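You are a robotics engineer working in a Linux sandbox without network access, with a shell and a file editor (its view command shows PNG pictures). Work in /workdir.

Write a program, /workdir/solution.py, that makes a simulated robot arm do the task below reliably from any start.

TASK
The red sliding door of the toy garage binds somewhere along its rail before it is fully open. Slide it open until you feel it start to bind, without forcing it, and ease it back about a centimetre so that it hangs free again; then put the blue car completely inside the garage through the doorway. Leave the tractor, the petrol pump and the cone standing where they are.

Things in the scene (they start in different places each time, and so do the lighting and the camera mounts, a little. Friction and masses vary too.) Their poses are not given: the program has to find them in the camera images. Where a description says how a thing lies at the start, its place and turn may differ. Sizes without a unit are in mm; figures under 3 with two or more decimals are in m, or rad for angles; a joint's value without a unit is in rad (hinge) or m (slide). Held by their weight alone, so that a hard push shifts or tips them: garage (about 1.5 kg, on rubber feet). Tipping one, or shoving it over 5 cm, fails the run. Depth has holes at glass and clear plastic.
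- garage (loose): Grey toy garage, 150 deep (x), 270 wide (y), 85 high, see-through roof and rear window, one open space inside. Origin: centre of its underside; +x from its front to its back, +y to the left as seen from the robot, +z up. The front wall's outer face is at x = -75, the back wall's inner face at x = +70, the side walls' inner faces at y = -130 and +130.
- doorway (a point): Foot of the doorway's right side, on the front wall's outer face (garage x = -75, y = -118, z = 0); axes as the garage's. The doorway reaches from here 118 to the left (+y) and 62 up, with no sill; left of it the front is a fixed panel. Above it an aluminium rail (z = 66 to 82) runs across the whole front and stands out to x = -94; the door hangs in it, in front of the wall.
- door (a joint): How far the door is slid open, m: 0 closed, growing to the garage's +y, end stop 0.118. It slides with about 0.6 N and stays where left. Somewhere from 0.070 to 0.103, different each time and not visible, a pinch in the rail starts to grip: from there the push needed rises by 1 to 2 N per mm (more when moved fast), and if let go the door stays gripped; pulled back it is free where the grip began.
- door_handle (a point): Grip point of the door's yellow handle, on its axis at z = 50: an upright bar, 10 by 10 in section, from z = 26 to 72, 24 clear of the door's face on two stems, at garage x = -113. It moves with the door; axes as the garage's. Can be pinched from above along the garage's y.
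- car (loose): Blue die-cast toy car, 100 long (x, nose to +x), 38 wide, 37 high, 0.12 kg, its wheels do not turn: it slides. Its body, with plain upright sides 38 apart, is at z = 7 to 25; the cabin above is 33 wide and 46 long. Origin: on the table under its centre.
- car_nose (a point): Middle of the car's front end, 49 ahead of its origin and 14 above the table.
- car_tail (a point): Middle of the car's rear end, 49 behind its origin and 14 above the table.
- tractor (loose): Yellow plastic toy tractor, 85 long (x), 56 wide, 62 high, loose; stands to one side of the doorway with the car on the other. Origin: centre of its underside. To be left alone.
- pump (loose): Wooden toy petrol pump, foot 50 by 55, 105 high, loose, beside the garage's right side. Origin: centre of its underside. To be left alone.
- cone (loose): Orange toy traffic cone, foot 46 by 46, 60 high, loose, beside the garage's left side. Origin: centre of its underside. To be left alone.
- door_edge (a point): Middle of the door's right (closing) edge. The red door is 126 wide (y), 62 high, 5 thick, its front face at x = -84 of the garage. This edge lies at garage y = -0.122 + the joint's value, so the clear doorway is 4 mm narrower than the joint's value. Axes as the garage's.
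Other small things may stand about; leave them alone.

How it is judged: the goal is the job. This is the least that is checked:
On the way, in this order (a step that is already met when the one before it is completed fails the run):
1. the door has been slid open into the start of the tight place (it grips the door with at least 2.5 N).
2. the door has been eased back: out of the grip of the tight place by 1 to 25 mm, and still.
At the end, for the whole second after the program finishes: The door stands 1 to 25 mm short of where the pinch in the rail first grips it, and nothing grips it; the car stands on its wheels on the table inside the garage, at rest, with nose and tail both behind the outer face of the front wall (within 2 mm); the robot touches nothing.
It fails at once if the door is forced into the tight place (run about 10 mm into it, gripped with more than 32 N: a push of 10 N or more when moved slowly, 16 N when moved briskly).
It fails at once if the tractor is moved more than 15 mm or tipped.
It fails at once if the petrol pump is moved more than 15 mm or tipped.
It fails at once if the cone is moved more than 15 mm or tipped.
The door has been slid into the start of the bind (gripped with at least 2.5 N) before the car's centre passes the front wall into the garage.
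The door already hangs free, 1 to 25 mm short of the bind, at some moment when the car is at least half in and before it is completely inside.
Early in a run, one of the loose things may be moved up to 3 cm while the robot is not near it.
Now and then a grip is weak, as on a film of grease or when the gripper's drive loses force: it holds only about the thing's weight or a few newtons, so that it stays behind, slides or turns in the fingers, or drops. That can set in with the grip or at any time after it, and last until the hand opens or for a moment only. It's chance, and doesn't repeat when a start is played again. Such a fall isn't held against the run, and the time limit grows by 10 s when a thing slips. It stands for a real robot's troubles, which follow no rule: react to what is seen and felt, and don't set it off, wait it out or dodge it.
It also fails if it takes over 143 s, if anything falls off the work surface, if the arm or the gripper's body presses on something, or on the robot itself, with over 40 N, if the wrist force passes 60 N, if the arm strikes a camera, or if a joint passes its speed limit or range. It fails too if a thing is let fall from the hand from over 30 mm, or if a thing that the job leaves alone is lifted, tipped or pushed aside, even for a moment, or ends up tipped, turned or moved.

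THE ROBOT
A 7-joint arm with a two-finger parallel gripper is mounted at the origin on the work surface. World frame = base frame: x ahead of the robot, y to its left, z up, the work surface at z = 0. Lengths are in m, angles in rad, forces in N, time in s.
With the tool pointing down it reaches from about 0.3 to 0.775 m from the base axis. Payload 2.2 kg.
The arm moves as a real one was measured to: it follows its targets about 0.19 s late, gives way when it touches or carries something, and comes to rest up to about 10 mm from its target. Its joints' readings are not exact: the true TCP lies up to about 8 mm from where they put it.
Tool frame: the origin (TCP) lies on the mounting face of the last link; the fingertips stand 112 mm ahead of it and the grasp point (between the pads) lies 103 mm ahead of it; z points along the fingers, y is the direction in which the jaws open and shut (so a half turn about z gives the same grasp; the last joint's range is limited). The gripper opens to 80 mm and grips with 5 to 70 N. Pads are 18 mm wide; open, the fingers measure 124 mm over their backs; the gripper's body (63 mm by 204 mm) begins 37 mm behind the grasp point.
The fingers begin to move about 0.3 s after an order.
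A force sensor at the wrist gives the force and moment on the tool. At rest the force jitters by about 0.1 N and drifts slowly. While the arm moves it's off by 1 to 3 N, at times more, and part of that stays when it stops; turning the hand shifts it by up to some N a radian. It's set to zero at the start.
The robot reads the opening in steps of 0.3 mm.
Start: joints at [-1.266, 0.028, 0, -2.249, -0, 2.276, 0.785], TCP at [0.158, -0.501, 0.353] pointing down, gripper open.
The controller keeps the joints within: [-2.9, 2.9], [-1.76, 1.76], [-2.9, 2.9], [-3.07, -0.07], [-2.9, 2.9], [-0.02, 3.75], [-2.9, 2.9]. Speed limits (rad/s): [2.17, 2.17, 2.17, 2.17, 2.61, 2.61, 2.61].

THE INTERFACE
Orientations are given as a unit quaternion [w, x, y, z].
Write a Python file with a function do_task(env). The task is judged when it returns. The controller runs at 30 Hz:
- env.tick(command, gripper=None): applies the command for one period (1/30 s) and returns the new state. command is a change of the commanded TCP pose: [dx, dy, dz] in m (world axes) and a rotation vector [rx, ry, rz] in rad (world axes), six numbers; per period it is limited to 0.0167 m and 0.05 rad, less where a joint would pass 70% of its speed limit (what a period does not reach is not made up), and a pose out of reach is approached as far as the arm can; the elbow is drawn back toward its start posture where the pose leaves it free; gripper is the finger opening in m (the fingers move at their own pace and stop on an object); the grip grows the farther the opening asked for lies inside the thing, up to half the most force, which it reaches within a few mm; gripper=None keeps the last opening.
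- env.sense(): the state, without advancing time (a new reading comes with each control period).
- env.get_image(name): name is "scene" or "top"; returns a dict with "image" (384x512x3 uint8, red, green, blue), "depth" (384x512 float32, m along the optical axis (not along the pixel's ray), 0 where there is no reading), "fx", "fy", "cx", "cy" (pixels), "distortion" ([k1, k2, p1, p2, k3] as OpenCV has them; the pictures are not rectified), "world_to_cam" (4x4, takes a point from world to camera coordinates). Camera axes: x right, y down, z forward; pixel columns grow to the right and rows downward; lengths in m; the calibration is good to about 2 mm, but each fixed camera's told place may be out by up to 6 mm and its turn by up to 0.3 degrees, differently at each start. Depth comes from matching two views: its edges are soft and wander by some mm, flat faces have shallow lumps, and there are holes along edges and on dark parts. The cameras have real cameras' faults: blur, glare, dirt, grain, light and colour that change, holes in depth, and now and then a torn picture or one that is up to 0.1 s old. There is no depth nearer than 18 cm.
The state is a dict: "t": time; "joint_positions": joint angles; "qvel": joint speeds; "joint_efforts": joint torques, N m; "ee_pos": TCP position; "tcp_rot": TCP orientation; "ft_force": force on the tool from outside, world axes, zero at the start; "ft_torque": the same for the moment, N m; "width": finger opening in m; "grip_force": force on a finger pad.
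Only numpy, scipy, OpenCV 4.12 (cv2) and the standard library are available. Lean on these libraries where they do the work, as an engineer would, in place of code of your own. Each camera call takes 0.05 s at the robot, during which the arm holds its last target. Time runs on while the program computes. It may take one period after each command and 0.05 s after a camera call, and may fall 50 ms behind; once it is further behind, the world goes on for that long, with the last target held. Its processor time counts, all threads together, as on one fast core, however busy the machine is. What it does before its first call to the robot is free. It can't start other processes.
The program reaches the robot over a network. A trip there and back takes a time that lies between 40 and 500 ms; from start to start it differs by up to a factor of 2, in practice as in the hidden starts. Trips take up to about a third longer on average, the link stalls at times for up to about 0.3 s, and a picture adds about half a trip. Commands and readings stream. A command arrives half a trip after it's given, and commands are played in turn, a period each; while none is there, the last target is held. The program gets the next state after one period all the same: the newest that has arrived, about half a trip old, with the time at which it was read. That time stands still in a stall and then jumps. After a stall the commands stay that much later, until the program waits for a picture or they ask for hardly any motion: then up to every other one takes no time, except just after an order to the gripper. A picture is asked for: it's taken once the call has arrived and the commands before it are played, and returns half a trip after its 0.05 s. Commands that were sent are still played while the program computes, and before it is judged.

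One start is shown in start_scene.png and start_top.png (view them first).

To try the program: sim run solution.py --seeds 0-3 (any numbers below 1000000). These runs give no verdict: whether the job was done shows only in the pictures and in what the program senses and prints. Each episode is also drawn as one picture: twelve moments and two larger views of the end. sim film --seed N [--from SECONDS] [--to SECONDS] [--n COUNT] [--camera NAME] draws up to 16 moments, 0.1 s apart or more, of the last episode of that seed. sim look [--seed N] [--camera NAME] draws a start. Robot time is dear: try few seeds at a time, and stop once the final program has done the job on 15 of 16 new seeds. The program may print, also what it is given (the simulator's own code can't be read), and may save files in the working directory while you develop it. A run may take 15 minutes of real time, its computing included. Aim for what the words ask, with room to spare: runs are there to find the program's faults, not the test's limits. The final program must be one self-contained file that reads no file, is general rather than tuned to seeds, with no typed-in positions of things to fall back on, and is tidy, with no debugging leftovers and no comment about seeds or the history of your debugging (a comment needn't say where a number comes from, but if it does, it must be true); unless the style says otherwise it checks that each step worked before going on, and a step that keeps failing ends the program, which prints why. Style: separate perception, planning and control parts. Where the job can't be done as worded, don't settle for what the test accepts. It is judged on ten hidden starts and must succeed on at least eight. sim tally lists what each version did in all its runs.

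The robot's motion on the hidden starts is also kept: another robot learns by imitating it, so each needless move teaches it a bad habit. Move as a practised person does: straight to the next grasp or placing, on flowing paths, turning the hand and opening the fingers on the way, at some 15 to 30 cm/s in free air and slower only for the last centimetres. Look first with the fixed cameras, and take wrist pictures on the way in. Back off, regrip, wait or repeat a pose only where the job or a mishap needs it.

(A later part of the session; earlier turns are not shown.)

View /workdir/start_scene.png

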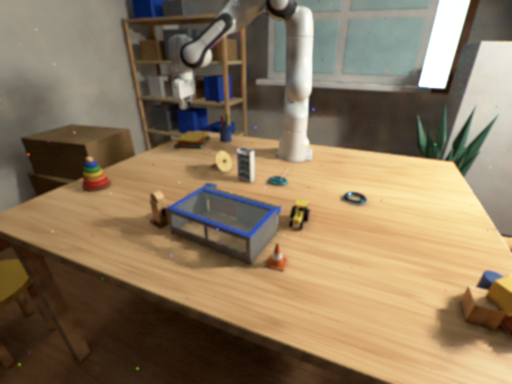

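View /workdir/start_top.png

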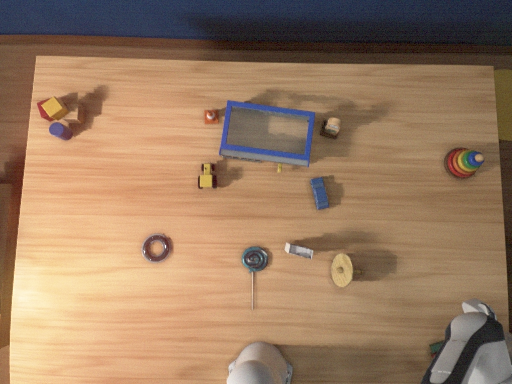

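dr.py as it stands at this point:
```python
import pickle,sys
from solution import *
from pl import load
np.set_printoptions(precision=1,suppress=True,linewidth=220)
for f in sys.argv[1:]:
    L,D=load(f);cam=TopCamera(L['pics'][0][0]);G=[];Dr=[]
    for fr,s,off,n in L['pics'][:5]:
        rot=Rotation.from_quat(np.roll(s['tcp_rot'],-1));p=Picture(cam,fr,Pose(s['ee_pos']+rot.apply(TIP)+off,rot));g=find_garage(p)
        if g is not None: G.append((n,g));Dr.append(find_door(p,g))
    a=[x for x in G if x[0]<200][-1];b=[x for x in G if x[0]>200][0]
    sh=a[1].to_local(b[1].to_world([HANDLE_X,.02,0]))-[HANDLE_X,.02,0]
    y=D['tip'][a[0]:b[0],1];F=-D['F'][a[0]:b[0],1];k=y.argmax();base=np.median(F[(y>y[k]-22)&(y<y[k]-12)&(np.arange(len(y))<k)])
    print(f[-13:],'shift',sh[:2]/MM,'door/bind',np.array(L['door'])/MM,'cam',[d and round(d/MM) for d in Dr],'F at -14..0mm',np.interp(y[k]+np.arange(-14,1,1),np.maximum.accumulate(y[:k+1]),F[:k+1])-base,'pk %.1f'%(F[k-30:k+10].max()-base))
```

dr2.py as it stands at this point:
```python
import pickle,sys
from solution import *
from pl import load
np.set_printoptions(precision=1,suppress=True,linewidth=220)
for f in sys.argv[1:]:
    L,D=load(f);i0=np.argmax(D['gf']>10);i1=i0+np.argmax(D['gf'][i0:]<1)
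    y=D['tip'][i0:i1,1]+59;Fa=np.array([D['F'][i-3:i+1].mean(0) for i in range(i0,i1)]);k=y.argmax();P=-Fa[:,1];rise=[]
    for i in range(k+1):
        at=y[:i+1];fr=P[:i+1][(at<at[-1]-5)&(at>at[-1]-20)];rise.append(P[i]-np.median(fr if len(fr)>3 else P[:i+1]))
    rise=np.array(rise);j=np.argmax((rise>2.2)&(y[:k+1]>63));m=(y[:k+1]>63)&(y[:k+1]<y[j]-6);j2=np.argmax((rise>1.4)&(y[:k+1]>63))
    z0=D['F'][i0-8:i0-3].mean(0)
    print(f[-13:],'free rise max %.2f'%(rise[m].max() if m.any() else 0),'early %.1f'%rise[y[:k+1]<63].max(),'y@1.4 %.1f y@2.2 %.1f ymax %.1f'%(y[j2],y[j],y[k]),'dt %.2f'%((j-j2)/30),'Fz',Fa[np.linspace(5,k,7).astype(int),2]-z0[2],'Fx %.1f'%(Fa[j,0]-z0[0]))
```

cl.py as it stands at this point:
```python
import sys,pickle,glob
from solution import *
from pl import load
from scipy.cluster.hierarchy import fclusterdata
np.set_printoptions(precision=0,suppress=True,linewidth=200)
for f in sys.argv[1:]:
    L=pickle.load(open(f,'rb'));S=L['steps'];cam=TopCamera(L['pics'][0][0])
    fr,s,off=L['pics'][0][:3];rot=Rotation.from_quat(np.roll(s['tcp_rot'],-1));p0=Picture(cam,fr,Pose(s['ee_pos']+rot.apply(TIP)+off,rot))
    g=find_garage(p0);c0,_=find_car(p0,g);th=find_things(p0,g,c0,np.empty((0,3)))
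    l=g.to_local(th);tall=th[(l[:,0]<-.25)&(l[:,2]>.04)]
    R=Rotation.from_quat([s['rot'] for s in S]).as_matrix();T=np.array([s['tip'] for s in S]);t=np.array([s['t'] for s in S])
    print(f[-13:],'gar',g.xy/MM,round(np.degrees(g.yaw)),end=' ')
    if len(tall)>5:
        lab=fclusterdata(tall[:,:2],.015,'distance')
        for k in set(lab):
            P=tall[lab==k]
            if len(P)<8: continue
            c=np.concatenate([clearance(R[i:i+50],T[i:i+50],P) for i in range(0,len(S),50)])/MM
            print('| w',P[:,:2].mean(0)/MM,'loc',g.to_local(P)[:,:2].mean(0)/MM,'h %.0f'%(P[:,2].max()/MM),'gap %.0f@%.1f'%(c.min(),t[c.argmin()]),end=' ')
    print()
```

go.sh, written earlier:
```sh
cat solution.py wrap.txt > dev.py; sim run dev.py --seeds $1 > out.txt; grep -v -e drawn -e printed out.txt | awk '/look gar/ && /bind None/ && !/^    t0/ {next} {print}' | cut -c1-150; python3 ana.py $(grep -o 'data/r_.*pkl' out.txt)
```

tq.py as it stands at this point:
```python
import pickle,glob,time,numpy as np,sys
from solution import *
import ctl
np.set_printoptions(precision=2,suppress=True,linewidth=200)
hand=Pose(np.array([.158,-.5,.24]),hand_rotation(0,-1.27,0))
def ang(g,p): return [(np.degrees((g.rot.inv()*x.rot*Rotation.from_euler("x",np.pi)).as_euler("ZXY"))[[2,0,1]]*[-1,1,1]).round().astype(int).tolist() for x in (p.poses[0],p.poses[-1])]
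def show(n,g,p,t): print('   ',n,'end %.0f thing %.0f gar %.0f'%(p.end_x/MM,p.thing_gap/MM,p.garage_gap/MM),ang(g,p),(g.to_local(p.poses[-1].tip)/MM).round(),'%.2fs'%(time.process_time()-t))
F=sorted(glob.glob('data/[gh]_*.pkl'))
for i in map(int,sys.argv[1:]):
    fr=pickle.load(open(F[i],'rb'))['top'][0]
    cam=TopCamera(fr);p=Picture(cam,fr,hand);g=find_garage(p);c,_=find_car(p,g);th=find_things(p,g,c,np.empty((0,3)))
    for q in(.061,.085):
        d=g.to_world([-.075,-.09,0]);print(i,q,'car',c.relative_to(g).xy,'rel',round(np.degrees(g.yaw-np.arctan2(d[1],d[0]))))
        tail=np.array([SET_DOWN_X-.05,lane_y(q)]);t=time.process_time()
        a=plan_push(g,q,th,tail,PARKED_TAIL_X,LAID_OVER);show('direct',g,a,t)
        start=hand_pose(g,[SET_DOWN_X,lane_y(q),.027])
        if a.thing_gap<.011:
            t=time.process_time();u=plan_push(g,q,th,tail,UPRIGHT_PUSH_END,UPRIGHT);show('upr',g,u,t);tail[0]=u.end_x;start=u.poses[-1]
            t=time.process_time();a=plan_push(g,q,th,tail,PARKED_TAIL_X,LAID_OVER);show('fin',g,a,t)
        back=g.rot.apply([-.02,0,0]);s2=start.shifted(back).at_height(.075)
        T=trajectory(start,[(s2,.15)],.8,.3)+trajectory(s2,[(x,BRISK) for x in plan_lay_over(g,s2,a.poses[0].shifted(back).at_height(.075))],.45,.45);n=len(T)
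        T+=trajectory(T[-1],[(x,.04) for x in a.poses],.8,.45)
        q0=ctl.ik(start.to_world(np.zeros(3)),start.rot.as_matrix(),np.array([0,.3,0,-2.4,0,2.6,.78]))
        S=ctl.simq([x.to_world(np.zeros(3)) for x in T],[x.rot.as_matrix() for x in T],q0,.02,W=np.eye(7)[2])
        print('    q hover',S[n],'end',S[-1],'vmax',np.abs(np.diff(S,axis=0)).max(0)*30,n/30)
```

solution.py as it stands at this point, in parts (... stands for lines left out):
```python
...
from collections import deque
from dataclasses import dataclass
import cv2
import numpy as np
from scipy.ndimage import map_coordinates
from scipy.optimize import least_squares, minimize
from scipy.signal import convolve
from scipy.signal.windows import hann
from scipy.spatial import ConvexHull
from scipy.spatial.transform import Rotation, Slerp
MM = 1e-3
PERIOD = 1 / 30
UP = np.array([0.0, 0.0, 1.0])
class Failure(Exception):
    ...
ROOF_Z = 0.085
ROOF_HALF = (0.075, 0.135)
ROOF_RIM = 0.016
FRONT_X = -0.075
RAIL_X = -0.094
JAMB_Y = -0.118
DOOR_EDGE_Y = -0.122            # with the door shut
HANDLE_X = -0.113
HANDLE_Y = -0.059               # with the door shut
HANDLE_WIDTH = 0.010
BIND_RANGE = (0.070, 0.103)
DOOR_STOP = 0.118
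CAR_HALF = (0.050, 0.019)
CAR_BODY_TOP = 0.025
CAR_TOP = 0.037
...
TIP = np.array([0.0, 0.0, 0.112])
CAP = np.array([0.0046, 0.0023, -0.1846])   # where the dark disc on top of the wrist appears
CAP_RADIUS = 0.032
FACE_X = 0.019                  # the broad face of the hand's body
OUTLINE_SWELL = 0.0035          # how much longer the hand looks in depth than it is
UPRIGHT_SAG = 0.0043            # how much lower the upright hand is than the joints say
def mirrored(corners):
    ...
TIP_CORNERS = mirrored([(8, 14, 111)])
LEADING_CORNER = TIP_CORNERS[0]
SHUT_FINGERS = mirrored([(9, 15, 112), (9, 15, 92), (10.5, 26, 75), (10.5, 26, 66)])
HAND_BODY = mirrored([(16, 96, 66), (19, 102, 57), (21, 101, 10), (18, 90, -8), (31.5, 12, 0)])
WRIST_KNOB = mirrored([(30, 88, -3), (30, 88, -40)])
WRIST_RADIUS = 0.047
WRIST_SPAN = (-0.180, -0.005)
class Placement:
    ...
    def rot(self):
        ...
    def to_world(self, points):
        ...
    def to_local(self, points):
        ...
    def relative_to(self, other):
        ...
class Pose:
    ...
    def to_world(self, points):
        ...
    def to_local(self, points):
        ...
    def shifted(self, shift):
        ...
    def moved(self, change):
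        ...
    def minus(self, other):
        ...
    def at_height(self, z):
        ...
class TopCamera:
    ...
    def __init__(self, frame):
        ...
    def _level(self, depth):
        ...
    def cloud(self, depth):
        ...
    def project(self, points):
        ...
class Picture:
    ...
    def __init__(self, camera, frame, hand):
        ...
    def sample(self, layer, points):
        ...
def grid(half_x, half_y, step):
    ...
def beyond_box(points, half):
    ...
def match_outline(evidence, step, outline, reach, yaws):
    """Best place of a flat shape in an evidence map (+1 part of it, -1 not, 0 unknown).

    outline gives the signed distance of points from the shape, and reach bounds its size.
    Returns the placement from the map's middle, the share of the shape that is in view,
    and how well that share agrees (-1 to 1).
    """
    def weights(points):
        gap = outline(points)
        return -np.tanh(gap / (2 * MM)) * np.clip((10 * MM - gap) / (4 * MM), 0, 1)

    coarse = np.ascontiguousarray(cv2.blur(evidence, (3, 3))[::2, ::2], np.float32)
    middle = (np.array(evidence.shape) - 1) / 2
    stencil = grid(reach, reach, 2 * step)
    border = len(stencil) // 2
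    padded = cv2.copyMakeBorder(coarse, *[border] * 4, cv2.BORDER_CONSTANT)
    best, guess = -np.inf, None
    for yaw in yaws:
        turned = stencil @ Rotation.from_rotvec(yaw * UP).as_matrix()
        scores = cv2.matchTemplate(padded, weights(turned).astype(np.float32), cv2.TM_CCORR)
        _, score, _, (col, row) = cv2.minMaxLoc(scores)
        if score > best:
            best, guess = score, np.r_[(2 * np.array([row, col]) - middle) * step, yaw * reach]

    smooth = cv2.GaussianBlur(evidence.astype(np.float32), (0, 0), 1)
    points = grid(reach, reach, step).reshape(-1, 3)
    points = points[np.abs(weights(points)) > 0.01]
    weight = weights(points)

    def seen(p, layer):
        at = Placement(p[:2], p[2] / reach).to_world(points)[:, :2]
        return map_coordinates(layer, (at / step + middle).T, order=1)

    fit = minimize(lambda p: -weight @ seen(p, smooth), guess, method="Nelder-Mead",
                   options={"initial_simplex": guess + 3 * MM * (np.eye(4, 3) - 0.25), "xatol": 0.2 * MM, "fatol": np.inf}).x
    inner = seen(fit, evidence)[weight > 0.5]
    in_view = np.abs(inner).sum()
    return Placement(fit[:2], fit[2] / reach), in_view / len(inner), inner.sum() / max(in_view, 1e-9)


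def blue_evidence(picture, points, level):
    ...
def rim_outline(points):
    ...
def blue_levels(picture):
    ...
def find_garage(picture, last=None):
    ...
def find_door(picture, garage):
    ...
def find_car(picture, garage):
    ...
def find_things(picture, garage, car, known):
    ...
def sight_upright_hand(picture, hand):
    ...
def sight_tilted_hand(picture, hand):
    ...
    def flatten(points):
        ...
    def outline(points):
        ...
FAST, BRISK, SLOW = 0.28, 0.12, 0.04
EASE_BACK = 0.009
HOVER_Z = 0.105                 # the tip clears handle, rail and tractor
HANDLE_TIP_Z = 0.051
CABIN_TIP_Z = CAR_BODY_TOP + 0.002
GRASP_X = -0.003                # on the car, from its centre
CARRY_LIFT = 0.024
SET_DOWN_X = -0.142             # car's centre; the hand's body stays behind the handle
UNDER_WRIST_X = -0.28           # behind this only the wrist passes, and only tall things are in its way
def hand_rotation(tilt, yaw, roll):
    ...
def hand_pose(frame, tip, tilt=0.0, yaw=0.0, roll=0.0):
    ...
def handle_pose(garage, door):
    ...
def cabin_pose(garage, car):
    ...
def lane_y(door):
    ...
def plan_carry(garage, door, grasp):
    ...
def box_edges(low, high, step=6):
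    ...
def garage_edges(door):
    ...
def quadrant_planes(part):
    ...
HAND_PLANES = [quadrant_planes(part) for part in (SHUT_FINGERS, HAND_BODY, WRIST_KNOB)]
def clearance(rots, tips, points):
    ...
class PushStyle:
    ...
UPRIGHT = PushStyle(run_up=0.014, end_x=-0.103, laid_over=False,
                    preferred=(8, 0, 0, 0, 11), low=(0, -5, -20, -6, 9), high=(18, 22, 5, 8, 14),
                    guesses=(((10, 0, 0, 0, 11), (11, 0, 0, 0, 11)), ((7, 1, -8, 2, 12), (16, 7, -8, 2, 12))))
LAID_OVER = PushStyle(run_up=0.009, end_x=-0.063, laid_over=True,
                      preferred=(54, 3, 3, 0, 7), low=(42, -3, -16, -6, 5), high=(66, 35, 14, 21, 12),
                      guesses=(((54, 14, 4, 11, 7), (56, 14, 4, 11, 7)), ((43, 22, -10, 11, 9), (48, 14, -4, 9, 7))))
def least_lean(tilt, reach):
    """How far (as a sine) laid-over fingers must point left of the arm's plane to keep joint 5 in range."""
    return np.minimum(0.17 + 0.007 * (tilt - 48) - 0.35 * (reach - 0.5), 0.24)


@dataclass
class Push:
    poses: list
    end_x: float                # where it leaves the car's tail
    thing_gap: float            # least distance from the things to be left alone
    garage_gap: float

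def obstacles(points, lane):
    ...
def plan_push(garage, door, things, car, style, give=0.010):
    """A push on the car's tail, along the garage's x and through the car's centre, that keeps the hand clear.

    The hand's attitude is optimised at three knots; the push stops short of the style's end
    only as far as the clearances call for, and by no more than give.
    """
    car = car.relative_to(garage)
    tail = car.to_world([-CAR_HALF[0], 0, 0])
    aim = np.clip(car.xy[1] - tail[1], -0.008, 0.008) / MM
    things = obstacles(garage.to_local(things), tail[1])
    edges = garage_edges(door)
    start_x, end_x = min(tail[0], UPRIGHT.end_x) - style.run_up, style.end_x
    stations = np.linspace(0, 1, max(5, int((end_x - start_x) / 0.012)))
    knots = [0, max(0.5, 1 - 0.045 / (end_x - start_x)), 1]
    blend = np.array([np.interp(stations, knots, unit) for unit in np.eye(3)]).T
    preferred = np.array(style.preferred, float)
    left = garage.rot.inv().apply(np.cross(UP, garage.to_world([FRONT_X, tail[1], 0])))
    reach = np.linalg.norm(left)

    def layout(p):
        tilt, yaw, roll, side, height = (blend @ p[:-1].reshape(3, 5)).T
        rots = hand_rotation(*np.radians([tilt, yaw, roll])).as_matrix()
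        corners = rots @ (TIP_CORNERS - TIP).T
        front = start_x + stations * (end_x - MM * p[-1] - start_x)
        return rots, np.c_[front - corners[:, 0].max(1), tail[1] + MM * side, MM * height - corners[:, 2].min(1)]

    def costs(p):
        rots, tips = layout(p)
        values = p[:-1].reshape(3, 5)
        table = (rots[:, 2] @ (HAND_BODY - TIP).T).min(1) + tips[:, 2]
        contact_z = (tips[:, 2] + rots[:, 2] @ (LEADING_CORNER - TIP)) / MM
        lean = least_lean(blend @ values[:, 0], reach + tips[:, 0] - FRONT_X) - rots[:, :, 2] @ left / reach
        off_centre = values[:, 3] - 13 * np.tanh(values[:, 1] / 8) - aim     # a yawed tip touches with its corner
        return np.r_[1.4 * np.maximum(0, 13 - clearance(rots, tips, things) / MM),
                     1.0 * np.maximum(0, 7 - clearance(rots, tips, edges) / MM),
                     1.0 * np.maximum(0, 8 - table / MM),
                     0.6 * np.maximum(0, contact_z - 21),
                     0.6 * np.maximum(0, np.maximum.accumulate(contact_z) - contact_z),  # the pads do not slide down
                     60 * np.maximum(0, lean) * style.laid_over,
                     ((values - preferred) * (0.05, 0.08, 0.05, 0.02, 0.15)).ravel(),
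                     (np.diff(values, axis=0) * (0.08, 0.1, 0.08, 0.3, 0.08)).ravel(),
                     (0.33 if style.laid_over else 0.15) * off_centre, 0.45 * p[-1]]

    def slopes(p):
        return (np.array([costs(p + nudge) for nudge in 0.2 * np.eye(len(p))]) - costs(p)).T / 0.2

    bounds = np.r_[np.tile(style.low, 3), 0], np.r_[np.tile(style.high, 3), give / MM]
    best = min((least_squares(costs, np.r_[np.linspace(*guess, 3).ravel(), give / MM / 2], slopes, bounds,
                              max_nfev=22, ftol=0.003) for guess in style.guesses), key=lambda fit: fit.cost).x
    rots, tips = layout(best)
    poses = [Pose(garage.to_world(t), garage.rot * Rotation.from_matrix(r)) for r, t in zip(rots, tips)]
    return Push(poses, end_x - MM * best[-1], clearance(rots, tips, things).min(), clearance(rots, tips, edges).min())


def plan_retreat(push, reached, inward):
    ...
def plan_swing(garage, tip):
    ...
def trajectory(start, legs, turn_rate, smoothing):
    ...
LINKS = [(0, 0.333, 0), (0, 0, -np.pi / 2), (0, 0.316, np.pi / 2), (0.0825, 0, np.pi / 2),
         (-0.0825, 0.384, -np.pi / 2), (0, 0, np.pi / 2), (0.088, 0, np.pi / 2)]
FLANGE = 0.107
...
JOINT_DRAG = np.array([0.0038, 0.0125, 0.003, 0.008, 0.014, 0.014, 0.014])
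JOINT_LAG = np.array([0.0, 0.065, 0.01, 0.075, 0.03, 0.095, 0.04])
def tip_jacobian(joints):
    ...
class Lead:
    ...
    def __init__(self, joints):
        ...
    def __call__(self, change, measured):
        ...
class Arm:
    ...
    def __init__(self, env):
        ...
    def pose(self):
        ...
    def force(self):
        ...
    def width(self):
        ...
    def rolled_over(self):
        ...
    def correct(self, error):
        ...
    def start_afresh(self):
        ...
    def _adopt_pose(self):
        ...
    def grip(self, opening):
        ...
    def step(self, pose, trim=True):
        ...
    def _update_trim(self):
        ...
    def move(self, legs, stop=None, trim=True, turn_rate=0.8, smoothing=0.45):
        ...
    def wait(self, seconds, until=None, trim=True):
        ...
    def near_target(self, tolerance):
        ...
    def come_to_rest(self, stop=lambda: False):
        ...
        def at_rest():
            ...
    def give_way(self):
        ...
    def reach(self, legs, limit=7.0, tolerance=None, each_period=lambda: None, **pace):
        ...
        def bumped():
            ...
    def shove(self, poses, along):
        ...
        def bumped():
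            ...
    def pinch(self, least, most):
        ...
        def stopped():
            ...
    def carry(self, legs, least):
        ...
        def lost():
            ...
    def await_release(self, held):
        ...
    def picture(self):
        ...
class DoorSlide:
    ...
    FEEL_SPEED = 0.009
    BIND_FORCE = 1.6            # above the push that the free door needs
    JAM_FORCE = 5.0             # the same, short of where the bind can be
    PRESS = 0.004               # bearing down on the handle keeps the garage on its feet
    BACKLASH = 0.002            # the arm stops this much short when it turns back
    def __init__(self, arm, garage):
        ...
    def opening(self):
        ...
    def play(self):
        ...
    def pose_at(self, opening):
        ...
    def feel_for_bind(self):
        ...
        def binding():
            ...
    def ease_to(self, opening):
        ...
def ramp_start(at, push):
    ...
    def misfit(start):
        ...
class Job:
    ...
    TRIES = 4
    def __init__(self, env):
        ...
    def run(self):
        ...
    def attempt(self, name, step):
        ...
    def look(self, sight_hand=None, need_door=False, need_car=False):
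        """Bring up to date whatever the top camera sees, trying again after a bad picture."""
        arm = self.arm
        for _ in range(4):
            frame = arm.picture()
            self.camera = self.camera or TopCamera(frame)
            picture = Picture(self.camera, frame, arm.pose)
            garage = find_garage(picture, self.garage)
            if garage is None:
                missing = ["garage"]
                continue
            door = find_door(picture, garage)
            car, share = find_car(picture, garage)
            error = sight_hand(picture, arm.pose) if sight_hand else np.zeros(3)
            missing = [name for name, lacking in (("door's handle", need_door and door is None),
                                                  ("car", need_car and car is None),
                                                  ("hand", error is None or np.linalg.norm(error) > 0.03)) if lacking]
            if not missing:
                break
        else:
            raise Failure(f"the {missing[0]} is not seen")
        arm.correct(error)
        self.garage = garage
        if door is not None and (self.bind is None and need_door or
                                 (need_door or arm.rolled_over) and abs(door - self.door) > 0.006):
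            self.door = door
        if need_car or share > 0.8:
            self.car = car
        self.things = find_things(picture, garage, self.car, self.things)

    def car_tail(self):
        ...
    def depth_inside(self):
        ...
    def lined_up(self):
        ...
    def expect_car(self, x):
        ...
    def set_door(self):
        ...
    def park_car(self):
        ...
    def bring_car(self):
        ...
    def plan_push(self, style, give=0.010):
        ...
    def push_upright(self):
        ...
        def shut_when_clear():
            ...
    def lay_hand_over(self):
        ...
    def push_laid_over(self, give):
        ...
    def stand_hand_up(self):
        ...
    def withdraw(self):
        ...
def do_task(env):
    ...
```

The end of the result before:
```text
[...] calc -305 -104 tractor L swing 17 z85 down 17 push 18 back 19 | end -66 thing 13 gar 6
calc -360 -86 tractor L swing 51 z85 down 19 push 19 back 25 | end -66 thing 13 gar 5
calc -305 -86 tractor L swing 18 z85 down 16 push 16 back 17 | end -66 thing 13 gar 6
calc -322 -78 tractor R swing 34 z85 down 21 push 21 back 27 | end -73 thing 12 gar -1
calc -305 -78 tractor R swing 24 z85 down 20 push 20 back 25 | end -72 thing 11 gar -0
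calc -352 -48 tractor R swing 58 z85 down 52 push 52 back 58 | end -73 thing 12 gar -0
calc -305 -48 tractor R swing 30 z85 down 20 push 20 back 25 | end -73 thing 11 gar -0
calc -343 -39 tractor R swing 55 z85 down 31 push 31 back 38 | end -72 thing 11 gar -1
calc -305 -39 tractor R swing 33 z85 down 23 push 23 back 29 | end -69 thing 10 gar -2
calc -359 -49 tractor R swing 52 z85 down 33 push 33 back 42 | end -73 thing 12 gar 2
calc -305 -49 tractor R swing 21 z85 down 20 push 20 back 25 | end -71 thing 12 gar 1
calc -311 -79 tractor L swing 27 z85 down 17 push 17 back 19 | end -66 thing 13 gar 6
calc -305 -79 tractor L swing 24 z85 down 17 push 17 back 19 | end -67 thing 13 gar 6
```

```bash
cd /workdir && python3 - <<'E'
s=open('solution.py').read()
def r(a,b):
    global s
    assert s.count(a)==1,a
    s=s.replace(a,b)
r("    garage_gap: float\n","")
r(", clearance(rots, tips, things).min(), clearance(rots, tips, edges).min())",", clearance(rots, tips, things).min())")
r('''        if door is not None and (self.bind is None and need_door or
                                 (need_door or arm.rolled_over) and abs(door - self.door) > 0.006):
            self.door = door
''','''        if door is not None and (need_door or arm.rolled_over):
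            if self.bind is None or abs(door - self.door) > 0.006:      # else the hand knew it better
                self.door = door
''')
r('''    fit = minimize(lambda p: -weight @ seen(p, smooth), guess, method="Nelder-Mead",
                   options={"initial_simplex": guess + 3 * MM * (np.eye(4, 3) - 0.25), "xatol": 0.2 * MM, "fatol": np.inf}).x
''','''    options = {"initial_simplex": guess + 3 * MM * (np.eye(4, 3) - 0.25), "xatol": 0.2 * MM, "fatol": np.inf}
    fit = minimize(lambda p: -weight @ seen(p, smooth), guess, method="Nelder-Mead", options=options).x
''')
r('''            missing = [name for name, lacking in (("door's handle", need_door and door is None),
                                                  ("car", need_car and car is None),
                                                  ("hand", error is None or np.linalg.norm(error) > 0.03)) if lacking]
''','''            lacking = {"door's handle": need_door and door is None, "car": need_car and car is None,
                       "hand": error is None or np.linalg.norm(error) > 0.03}
            missing = [name for name in lacking if lacking[name]]
''')
open('solution.py','w').write(s)
w=open('wrap.txt').read().replace(" gar %.0f'%(p.end_x/MM,p.thing_gap/MM,p.garage_gap/MM)","'%(p.end_x/MM,p.thing_gap/MM)");open('wrap.txt','w').write(w)
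E
awk 'length>120{print FILENAME": "FNR": "length}' solution.py; python3 - <<'E'
import re
s=open('/workdir/solution.py').read()
names=set(re.findall(r'(?m)^\s*(?:def|class) (\w+)',s))|set(re.findall(r'(?m)^\s*([A-Z_]+) =',s))
print([n for n in names if len(re.findall(r'\b'+n+r'\b',s))<2])
E
sh go.sh 8,24,3; F=$(grep -o 'data/r_.*pkl' out.txt); python3 dr.py $F; python3 dr2.py $F; python3 cl.py $F
```

```text
['do_task', '__call__']
seed 8: ran (44.91 s, 0.82 s of it while the program computed)
  peaks (forces smoothed over 0.04 s; joint_speed as a share of its limit): {'wrist_N': 11.56, 'joint_speed': 0.6}
    t0.4 look gar [598.3  68.5] 6.4 off [ 0.   0.  -4.3] car [-162.2  158. ] -0.2 door 22.7 bind None q5 0.00
    t14.3 look gar [598.8  68.5] 6.3 off [-3.9 -2.  -5. ] car [-164.3  158.1] -1.7 door 22.7 bind 83.9 q5 -0.03
       plan end -104 thing 13 [[9, 3, -11], [18, 8, -9]] [-113.  -82.   15.]
    t33.1 look gar [598.3  68.6] 6.5 off [ 0.2 -0.9 -3. ] car [-53.9 -79.5] -1.9 door 72.7 bind 83.9 q5 2.55
       plan end -71 thing 11 [[43, 20, -6], [47, 10, -3]] [-78. -72.  14.]
    t43.3 look gar [598.2  68.8] 6.4 off [ 0.2 -0.9 -3. ] car [-23.9 -82. ] 0.0 door 72.7 bind 83.9 q5 2.39
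    Done: the door binds at 84 mm and stands at 73 mm; the car is 1 mm behind the front wall's face.
    /workdir/data/r_216976088.pkl
seed 24: ran (46.35 s, 0.8 s of it while the program computed)
  peaks (forces smoothed over 0.04 s; joint_speed as a share of its limit): {'wrist_N': 6.26, 'joint_speed': 0.47}
    t0.5 look gar [662. -24.] -0.0 off [ 0.   0.  -4.3] car [-150.9  161.2] 12.8 door 11.4 bind None q5 -0.00
    t14.9 look gar [662.7 -24.1] 0.0 off [-8.4  7.3 -6. ] car [-151.4  161.3] 12.6 door 11.4 bind 89.1 q5 -0.02
       plan end -106 thing 13 [[7, 1, -8], [13, 9, -10]] [-116.  -84.   15.]
    t34.5 look gar [662.7 -24. ] -0.0 off [-2.7  9.2 -3.4] car [-56.8 -78. ] 2.9 door 76.6 bind 89.1 q5 2.51
       plan end -72 thing 12 [[42, 22, -13], [48, 9, -7]] [-78. -70.  14.]
    t44.8 look gar [662.6 -23.9] 0.0 off [-2.7  9.2 -3.4] car [-21.4 -82.8] 6.3 door 76.6 bind 89.1 q5 2.36
    Done: the door binds at 89 mm and stands at 77 mm; the car is 2 mm behind the front wall's face.
    /workdir/data/r_216975980.pkl
seed 3: ran (45.03 s, 0.59 s of it while the program computed)
  peaks (forces smoothed over 0.04 s; joint_speed as a share of its limit): {'wrist_N': 7.43, 'joint_speed': 0.52}
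    t0.5 look gar [680.4 -59.8] 1.8 off [ 0.   0.  -4.3] car [-158.3  165.1] -16.3 door 0.7 bind None q5 -0.00
    t14.8 look gar [680.7 -59.8] 1.8 off [-3.5  0.5 -6.4] car [-158.8  165. ] -16.2 door 0.7 bind 83.3 q5 -0.02
       plan end -104 thing 13 [[9, 2, -6], [17, 9, -9]] [-113.  -83.   15.]
    t33.7 look gar [680.6 -59.7] 1.9 off [-0.9  3.  -5.4] car [-55.7 -79.8] 5.3 door 71.1 bind 83.3 q5 2.49
       plan end -70 thing 12 [[46, 5, -9], [53, 10, -9]] [-76. -76.  13.]
    t43.5 look gar [680.5 -59.7] 1.9 off [-0.9  3.  -5.4] car [-16.6 -86.9] 4.8 door 71.1 bind 83.3 q5 2.53
    Done: the door binds at 83 mm and stands at 71 mm; the car is 7 mm behind the front wall's face.
    /workdir/data/r_216974686.pkl
3 run
216976088.pkl T 43 things 11@41.3 garage -1@39.7 table 6@41.4 q5max 2.68 q7min -2.19 q4min -2.82 q3 0.55 F 11.8@8.6
216975980.pkl T 44 things 9@23.3 garage -2@42.2 table 5@39.6 q5max 2.67 q7min -2.23 q4min -2.57 q3 0.44 F 6.7@13.3
216974686.pkl T 43 things 9@41.9 garage 0@40.9 table 5@41.3 q5max 2.66 q7min -2.16 q4min -2.51 q3 0.52 F 8.1@13.7
216976088.pkl shift [0.1 0.4] door/bind [72.7 83.9] cam [23, None, None, 72, 73] F at -14..0mm [-0.   0.1  0.2  0.1  0.3 -0.2 -0.3 -0.1  0.2  0.4  0.9  1.4  1.6  2.4  2.3] pk 2.8
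216975980.pkl shift [0.3 0.4] door/bind [76.6 89.1] cam [11, None, None, 75, 76] F at -14..0mm [-0.1  0.1  0.   0.   0.   0.   0.3  0.1  0.3  0.3  0.6  1.2  1.8  2.5  2.4] pk 3.1
216974686.pkl shift [-0.  -0.1] door/bind [71.1 83.3] cam [1, None, None, 72, 72] F at -14..0mm [-0.   0.  -0.1 -0.1  0.1 -0.  -0.1 -0.1  0.   0.3  0.7  1.4  1.9  2.4  2.8] pk 3.1
216976088.pkl free rise max 0.43 early 1.2 y@1.4 86.7 y@2.2 88.0 ymax 89.0 dt 0.33 Fz [3.8 9.9 8.8 6.9 5.7 3.  0.4] Fx 0.5
216975980.pkl free rise max 0.44 early 1.7 y@1.4 91.5 y@2.2 92.7 ymax 93.8 dt 0.33 Fz [3.2 2.2 3.2 3.4 3.2 3.2 3.1] Fx -4.3
216974686.pkl free rise max 0.36 early 2.0 y@1.4 85.6 y@2.2 87.1 ymax 88.3 dt 0.40 Fz [1.9 1.7 2.9 2.9 2.9 2.7 2.5] Fx -4.4
216976088.pkl gar [598.  68.] 6 | w [59.  1.] loc [-543.   -7.] h 98 gap 100@0.6 | w [ 284. -247.] loc [-348. -278.] h 82 gap 90@32.5 
216975980.pkl gar [662. -24.] 0 | w [ 282. -239.] loc [-380. -215.] h 84 gap 96@27.4 | w [339. -97.] loc [-323.  -74.] h 124 gap 21@39.4 
216974686.pkl gar [680. -60.] 2 | w [ 288. -245.] loc [-398. -173.] h 85 gap 100@0.6 | w [ 342. -104.] loc [-340.  -33.] h 123 gap 26@36.6
```

```bash
cd /workdir && cat who.py; python3 who.py data/r_216976088.pkl 38.5 41.6; python3 who.py data/r_216975980.pkl 40 43
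```

View /workdir/pics/film_54_8.png

```text
import sys
from solution import *
from pl import load
np.set_printoptions(precision=1,suppress=True,linewidth=200)
L,D=load(sys.argv[1]);S=L['steps'];g=Placement(*L['garage']);E=garage_edges(L['door'][0]);e=g.to_world(E);a,b=map(float,sys.argv[2:4])
i0=np.where(D['t']>a)[0];F0=D['F'][i0[:5]].mean(0)
for i in np.where((D['t']>a)&(D['t']<b))[0][::4]:
    R=Rotation.from_quat(S[i]['rot']).as_matrix()[None];T=S[i]['tip'][None]
    c=np.array([clearance(R,T,p[None])[0] for p in e]);k=c.argmin()
    print('%.2f'%D['t'][i],D['tg'][i],D['tip'][i],'F',D['F'][i]-F0,'gf %.1f'%D['gf'][i],'gap %.1f'%(c[k]/MM),E[k]/MM,D['re'][i])
38.52 [-93.8 -70.6  13.6] [-111.1  -67.2   14.7] F [ 0.7 -0.1 -1. ] gf 0.0 gap 16.0 [ -94. -137.   66.] [-0.9  0.9  3.8]
38.66 [-90.  -71.   13.7] [-107.6  -66.3   14.5] F [-0.7  0.1  0.8] gf 0.5 gap 14.3 [ -94. -137.   66.] [-1.3  0.9  3.2]
38.79 [-86.3 -71.3  13.7] [-104.4  -66.4   14.6] F [-1.  -0.2  0.6] gf 0.4 gap 13.1 [-84.  -49.3  18.9] [-1.5  1.1  2.6]
38.92 [-82.6 -71.7  13.7] [-100.6  -67.6   14.9] F [-1.  -0.6  0.3] gf 0.3 gap 10.7 [-84.  -49.3  18.9] [-1.4  1.2  1.8]
39.07 [-79.5 -72.   13.7] [-94.8 -68.8  15.6] F [-0.1  0.1 -0.4] gf 0.2 gap 7.2 [-84.  -49.3  18.9] [-0.9  1.2  1.1]
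39.20 [-78.  -72.1  13.7] [-89.5 -69.1  16.1] F [-0.7 -0.1 -0.7] gf 0.2 gap 4.2 [-84.  -49.3  18.9] [-0.4  1.   0.6]
39.33 [-77.8 -72.1  13.7] [-85.7 -69.2  16. ] F [-0.4 -0.1 -0.4] gf 0.2 gap 2.8 [-84.  -49.3  24.5] [0.1 0.7 0.2]
39.46 [-77.8 -72.1  13.7] [-82.2 -69.3  15.7] F [-0.1 -0.8 -1.3] gf 0.2 gap 0.7 [-118.     8.7   54.8] [ 0.5  0.3 -0.3]
39.59 [-77.8 -72.1  13.7] [-80.  -69.5  15.2] F [-2.7 -0.5  0.5] gf 0.2 gap -1.1 [-118.     8.7   54.8] [ 0.9  0.2 -0.5]
39.73 [-77.8 -72.1  13.7] [-80.2 -69.8  14.7] F [-1.7 -0.2 -0.2] gf 0.0 gap -1.1 [-118.     8.7   54.8] [ 0.9  0.2 -0.6]
39.80 [-77.  -72.1  13.7] [-80.2 -70.1  14.6] F [-1.5 -0.3 -0.4] gf 0.0 gap -1.0 [-118.     8.7   54.8] [ 0.9  0.2 -0.6]
39.98 [-75.5 -72.1  13.7] [-80.2 -71.3  14.5] F [-0.3 -0.4 -0.6] gf 0.0 gap -0.7 [-118.     8.7   54.8] [ 0.7  0.2 -0.7]
40.12 [-75.4 -72.1  13.7] [-80.2 -72.   14.7] F [ 0.1 -0.5 -0.5] gf 0.0 gap -0.5 [-118.     8.7   54.8] [ 0.6  0.2 -0.7]
40.26 [-75.4 -72.1  13.7] [-80.2 -72.4  14.8] F [-0.  -0.6 -0.4] gf 0.0 gap -0.5 [-118.     8.7   54.8] [ 0.5  0.2 -0.7]
40.40 [-75.8 -72.1  13.7] [-80.3 -72.5  14.7] F [-0.1 -0.4 -0.5] gf 0.0 gap -0.4 [-118.     8.7   54.8] [ 0.5  0.2 -0.7]
40.53 [-78.7 -71.9  14.2] [-80.1 -72.6  13.9] F [-0.  -0.5 -0.3] gf 0.1 gap -0.1 [-118.     8.7   54.8] [ 0.7  0.  -0.9]
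40.66 [-84.5 -71.4  15. ] [-80.  -72.6  13.3] F [-0.4 -0.4 -0. ] gf 0.2 gap 0.3 [-118.     8.7   54.8] [ 1.3 -0.4 -1.4]
40.80 [-91.  -70.9  16. ] [-79.9 -72.7  13.4] F [-0.4 -0.4 -0.6] gf 0.3 gap 0.2 [-118.     8.7   54.8] [ 2. -1. -2.]
40.92 [-97.6 -70.3  17. ] [-79.9 -72.7  13.4] F [-0.4 -0.3 -0.5] gf 0.2 gap 0.3 [-118.     8.7   54.8] [ 2.6 -1.6 -2.9]
41.07 [-104.1  -69.6   18. ] [-79.7 -72.9  13.8] F [-0.8 -0.3 -0.6] gf 0.2 gap 0.2 [-118.     8.7   54.8] [ 3.  -2.1 -4.3]
41.20 [-110.7  -68.9   19. ] [-80.7 -73.   13.7] F [-0.1 -0.1 -0.5] gf 0.0 gap 1.3 [ -94. -137.   66.] [ 3.  -2.5 -6.1]
41.33 [-116.9  -68.2   20.8] [-85.8 -72.3  12.4] F [-0.3 -0.5 -1. ] gf 0.0 gap 4.5 [-118.     8.7   49. ] [ 2.5 -2.3 -7.3]
41.47 [-121.   -67.8   27.5] [-92.5 -71.5  12. ] F [0.6 0.1 0. ] gf 0.0 gap 6.2 [-84.  -49.3  18.9] [ 1.8 -1.9 -7.5]
41.59 [-122.1  -67.6   41.1] [-98.4 -70.3  12.9] F [ 0.5 -0.2 -0.2] gf 0.0 gap 9.9 [-84.  -49.3  18.9] [ 1.2 -1.5 -6.6]
40.06 [-100.4  -67.6   13.3] [-117.2  -62.3   14.1] F [-0.2 -0.5  0.3] gf 0.0 gap 16.3 [ -94.  -137.    71.3] [-1.   0.7  6.8]
40.19 [-96.7 -68.   13.4] [-113.1  -61.2   14. ] F [-0.4 -0.1 -0.1] gf 0.4 gap 14.5 [ -94.  -137.    71.3] [-1.2  0.8  6. ]
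40.33 [-93.  -68.4  13.4] [-110.   -61.4   13.8] F [-1.1  0.1  0.2] gf 0.5 gap 13.5 [ -94.  -137.    71.3] [-1.7  1.1  4.7]
40.46 [-89.3 -68.8  13.5] [-107.   -61.8   14. ] F [-1.8  0.2  0.5] gf 0.4 gap 12.6 [ -94.  -137.    71.3] [-2.2  1.6  3.7]
40.59 [-85.6 -69.2  13.5] [-103.2  -62.3   14. ] F [-0.9  0.7  0.1] gf 0.4 gap 11.4 [ -94.  -137.    71.3] [-2.5  2.   2.7]
40.73 [-81.9 -69.5  13.6] [-98.6 -63.5  14.5] F [-1.  -0.2 -0.6] gf 0.2 gap 8.9 [-84.  -45.4  18.9] [-2.5  2.3  1.9]
40.84 [-79.1 -69.8  13.6] [-93.  -63.7  15.4] F [-0.4  0.3 -1.3] gf 0.2 gap 4.5 [-84.  -45.4  18.9] [-2.4  2.   1.7]
40.99 [-78.1 -70.   13.6] [-87.8 -63.3  15.5] F [-0.5  1.  -0.7] gf 0.2 gap 1.4 [-84.  -45.4  18.9] [-1.9  1.3  1.6]
41.13 [-78.  -70.   13.6] [-83.9 -62.8  15.3] F [-0.6  0.7 -1.3] gf 0.2 gap 0.8 [-84.  -45.4  18.9] [-1.1  0.7  1.4]
41.26 [-78.  -70.   13.6] [-80.7 -63.6  15.4] F [-0.5  0.2 -0.5] gf 0.2 gap -0.3 [-84.  -45.4  24.5] [-0.5  0.1  1.1]
41.38 [-78.  -70.   13.6] [-78.3 -65.3  15.5] F [-1.7  0.3  0.4] gf 0.2 gap -1.6 [-118.    12.6   49. ] [-0.1 -0.3  0.7]
41.52 [-78.  -70.   13.6] [-78.4 -66.9  15. ] F [-0.7  0.4 -0.3] gf 0.2 gap -1.6 [ -94. -137.   66.] [ 0.  -0.4  0.6]
41.66 [-78.1 -70.   13.6] [-78.4 -67.   15. ] F [-1.   0.5 -0.3] gf 0.1 gap -1.6 [ -94. -137.   66.] [ 0.  -0.4  0.6]
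41.79 [-78.9 -69.9  13.7] [-78.4 -67.   15. ] F [-0.9  0.7 -0.3] gf 0.2 gap -1.6 [ -94. -137.   66.] [ 0.2 -0.6  0.5]
41.92 [-82.6 -69.5  14.2] [-78.3 -67.   15. ] F [-1.   0.6 -0.3] gf 0.2 gap -1.6 [ -94. -137.   66.] [ 1.  -1.2  0.2]
42.05 [-88.7 -68.8  15.1] [-78.3 -67.   15. ] F [-1.6  0.5 -0.5] gf 0.2 gap -1.6 [ -94. -137.   66.] [ 2.3 -2.3 -0.2]
42.17 [-95.3 -68.1  16. ] [-78.2 -67.   15.1] F [-2.5  0.5 -0.8] gf 0.2 gap -1.6 [ -94. -137.   66.] [ 3.7 -3.4 -0.7]
42.33 [-101.7  -67.5   16.9] [-78.3 -67.1  15. ] F [-1.5  0.9 -0.3] gf 0.2 gap -1.5 [ -94. -137.   66.] [ 4.9 -4.2 -1.9]
42.45 [-107.9  -66.9   17.7] [-80.2 -68.4  14.4] F [ 0.1  0.6 -0.8] gf 0.0 gap -0.3 [ -94. -137.   66.] [ 5.3 -3.9 -4.3]
42.59 [-113.9  -66.4   18.6] [-85.8 -70.7  13.4] F [-0.3  0.1 -0.6] gf 0.0 gap 3.1 [-118.    12.6   43.2] [ 4.7 -2.7 -7.1]
42.72 [-119.8  -65.9   20. ] [-91.5 -71.   13.6] F [-0.5 -0.1 -0.2] gf 0.0 gap 7.8 [-118.    12.6   43.2] [ 3.8 -1.8 -9.4]
42.86 [-123.8  -65.5   25.8] [-97.1 -68.5  14.8] F [ 0.5  0.4 -0.4] gf 0.0 gap 9.1 [-84.  -45.4  18.9] [ 2.7 -1.3 -9.9]
42.99 [-125.1  -65.4   38.8] [-102.1  -65.6   15.8] F [-0.6  0.7 -0.6] gf 0.0 gap 10.7 [ -94.  -137.    76.7] [ 1.7 -0.7 -8.1]
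```

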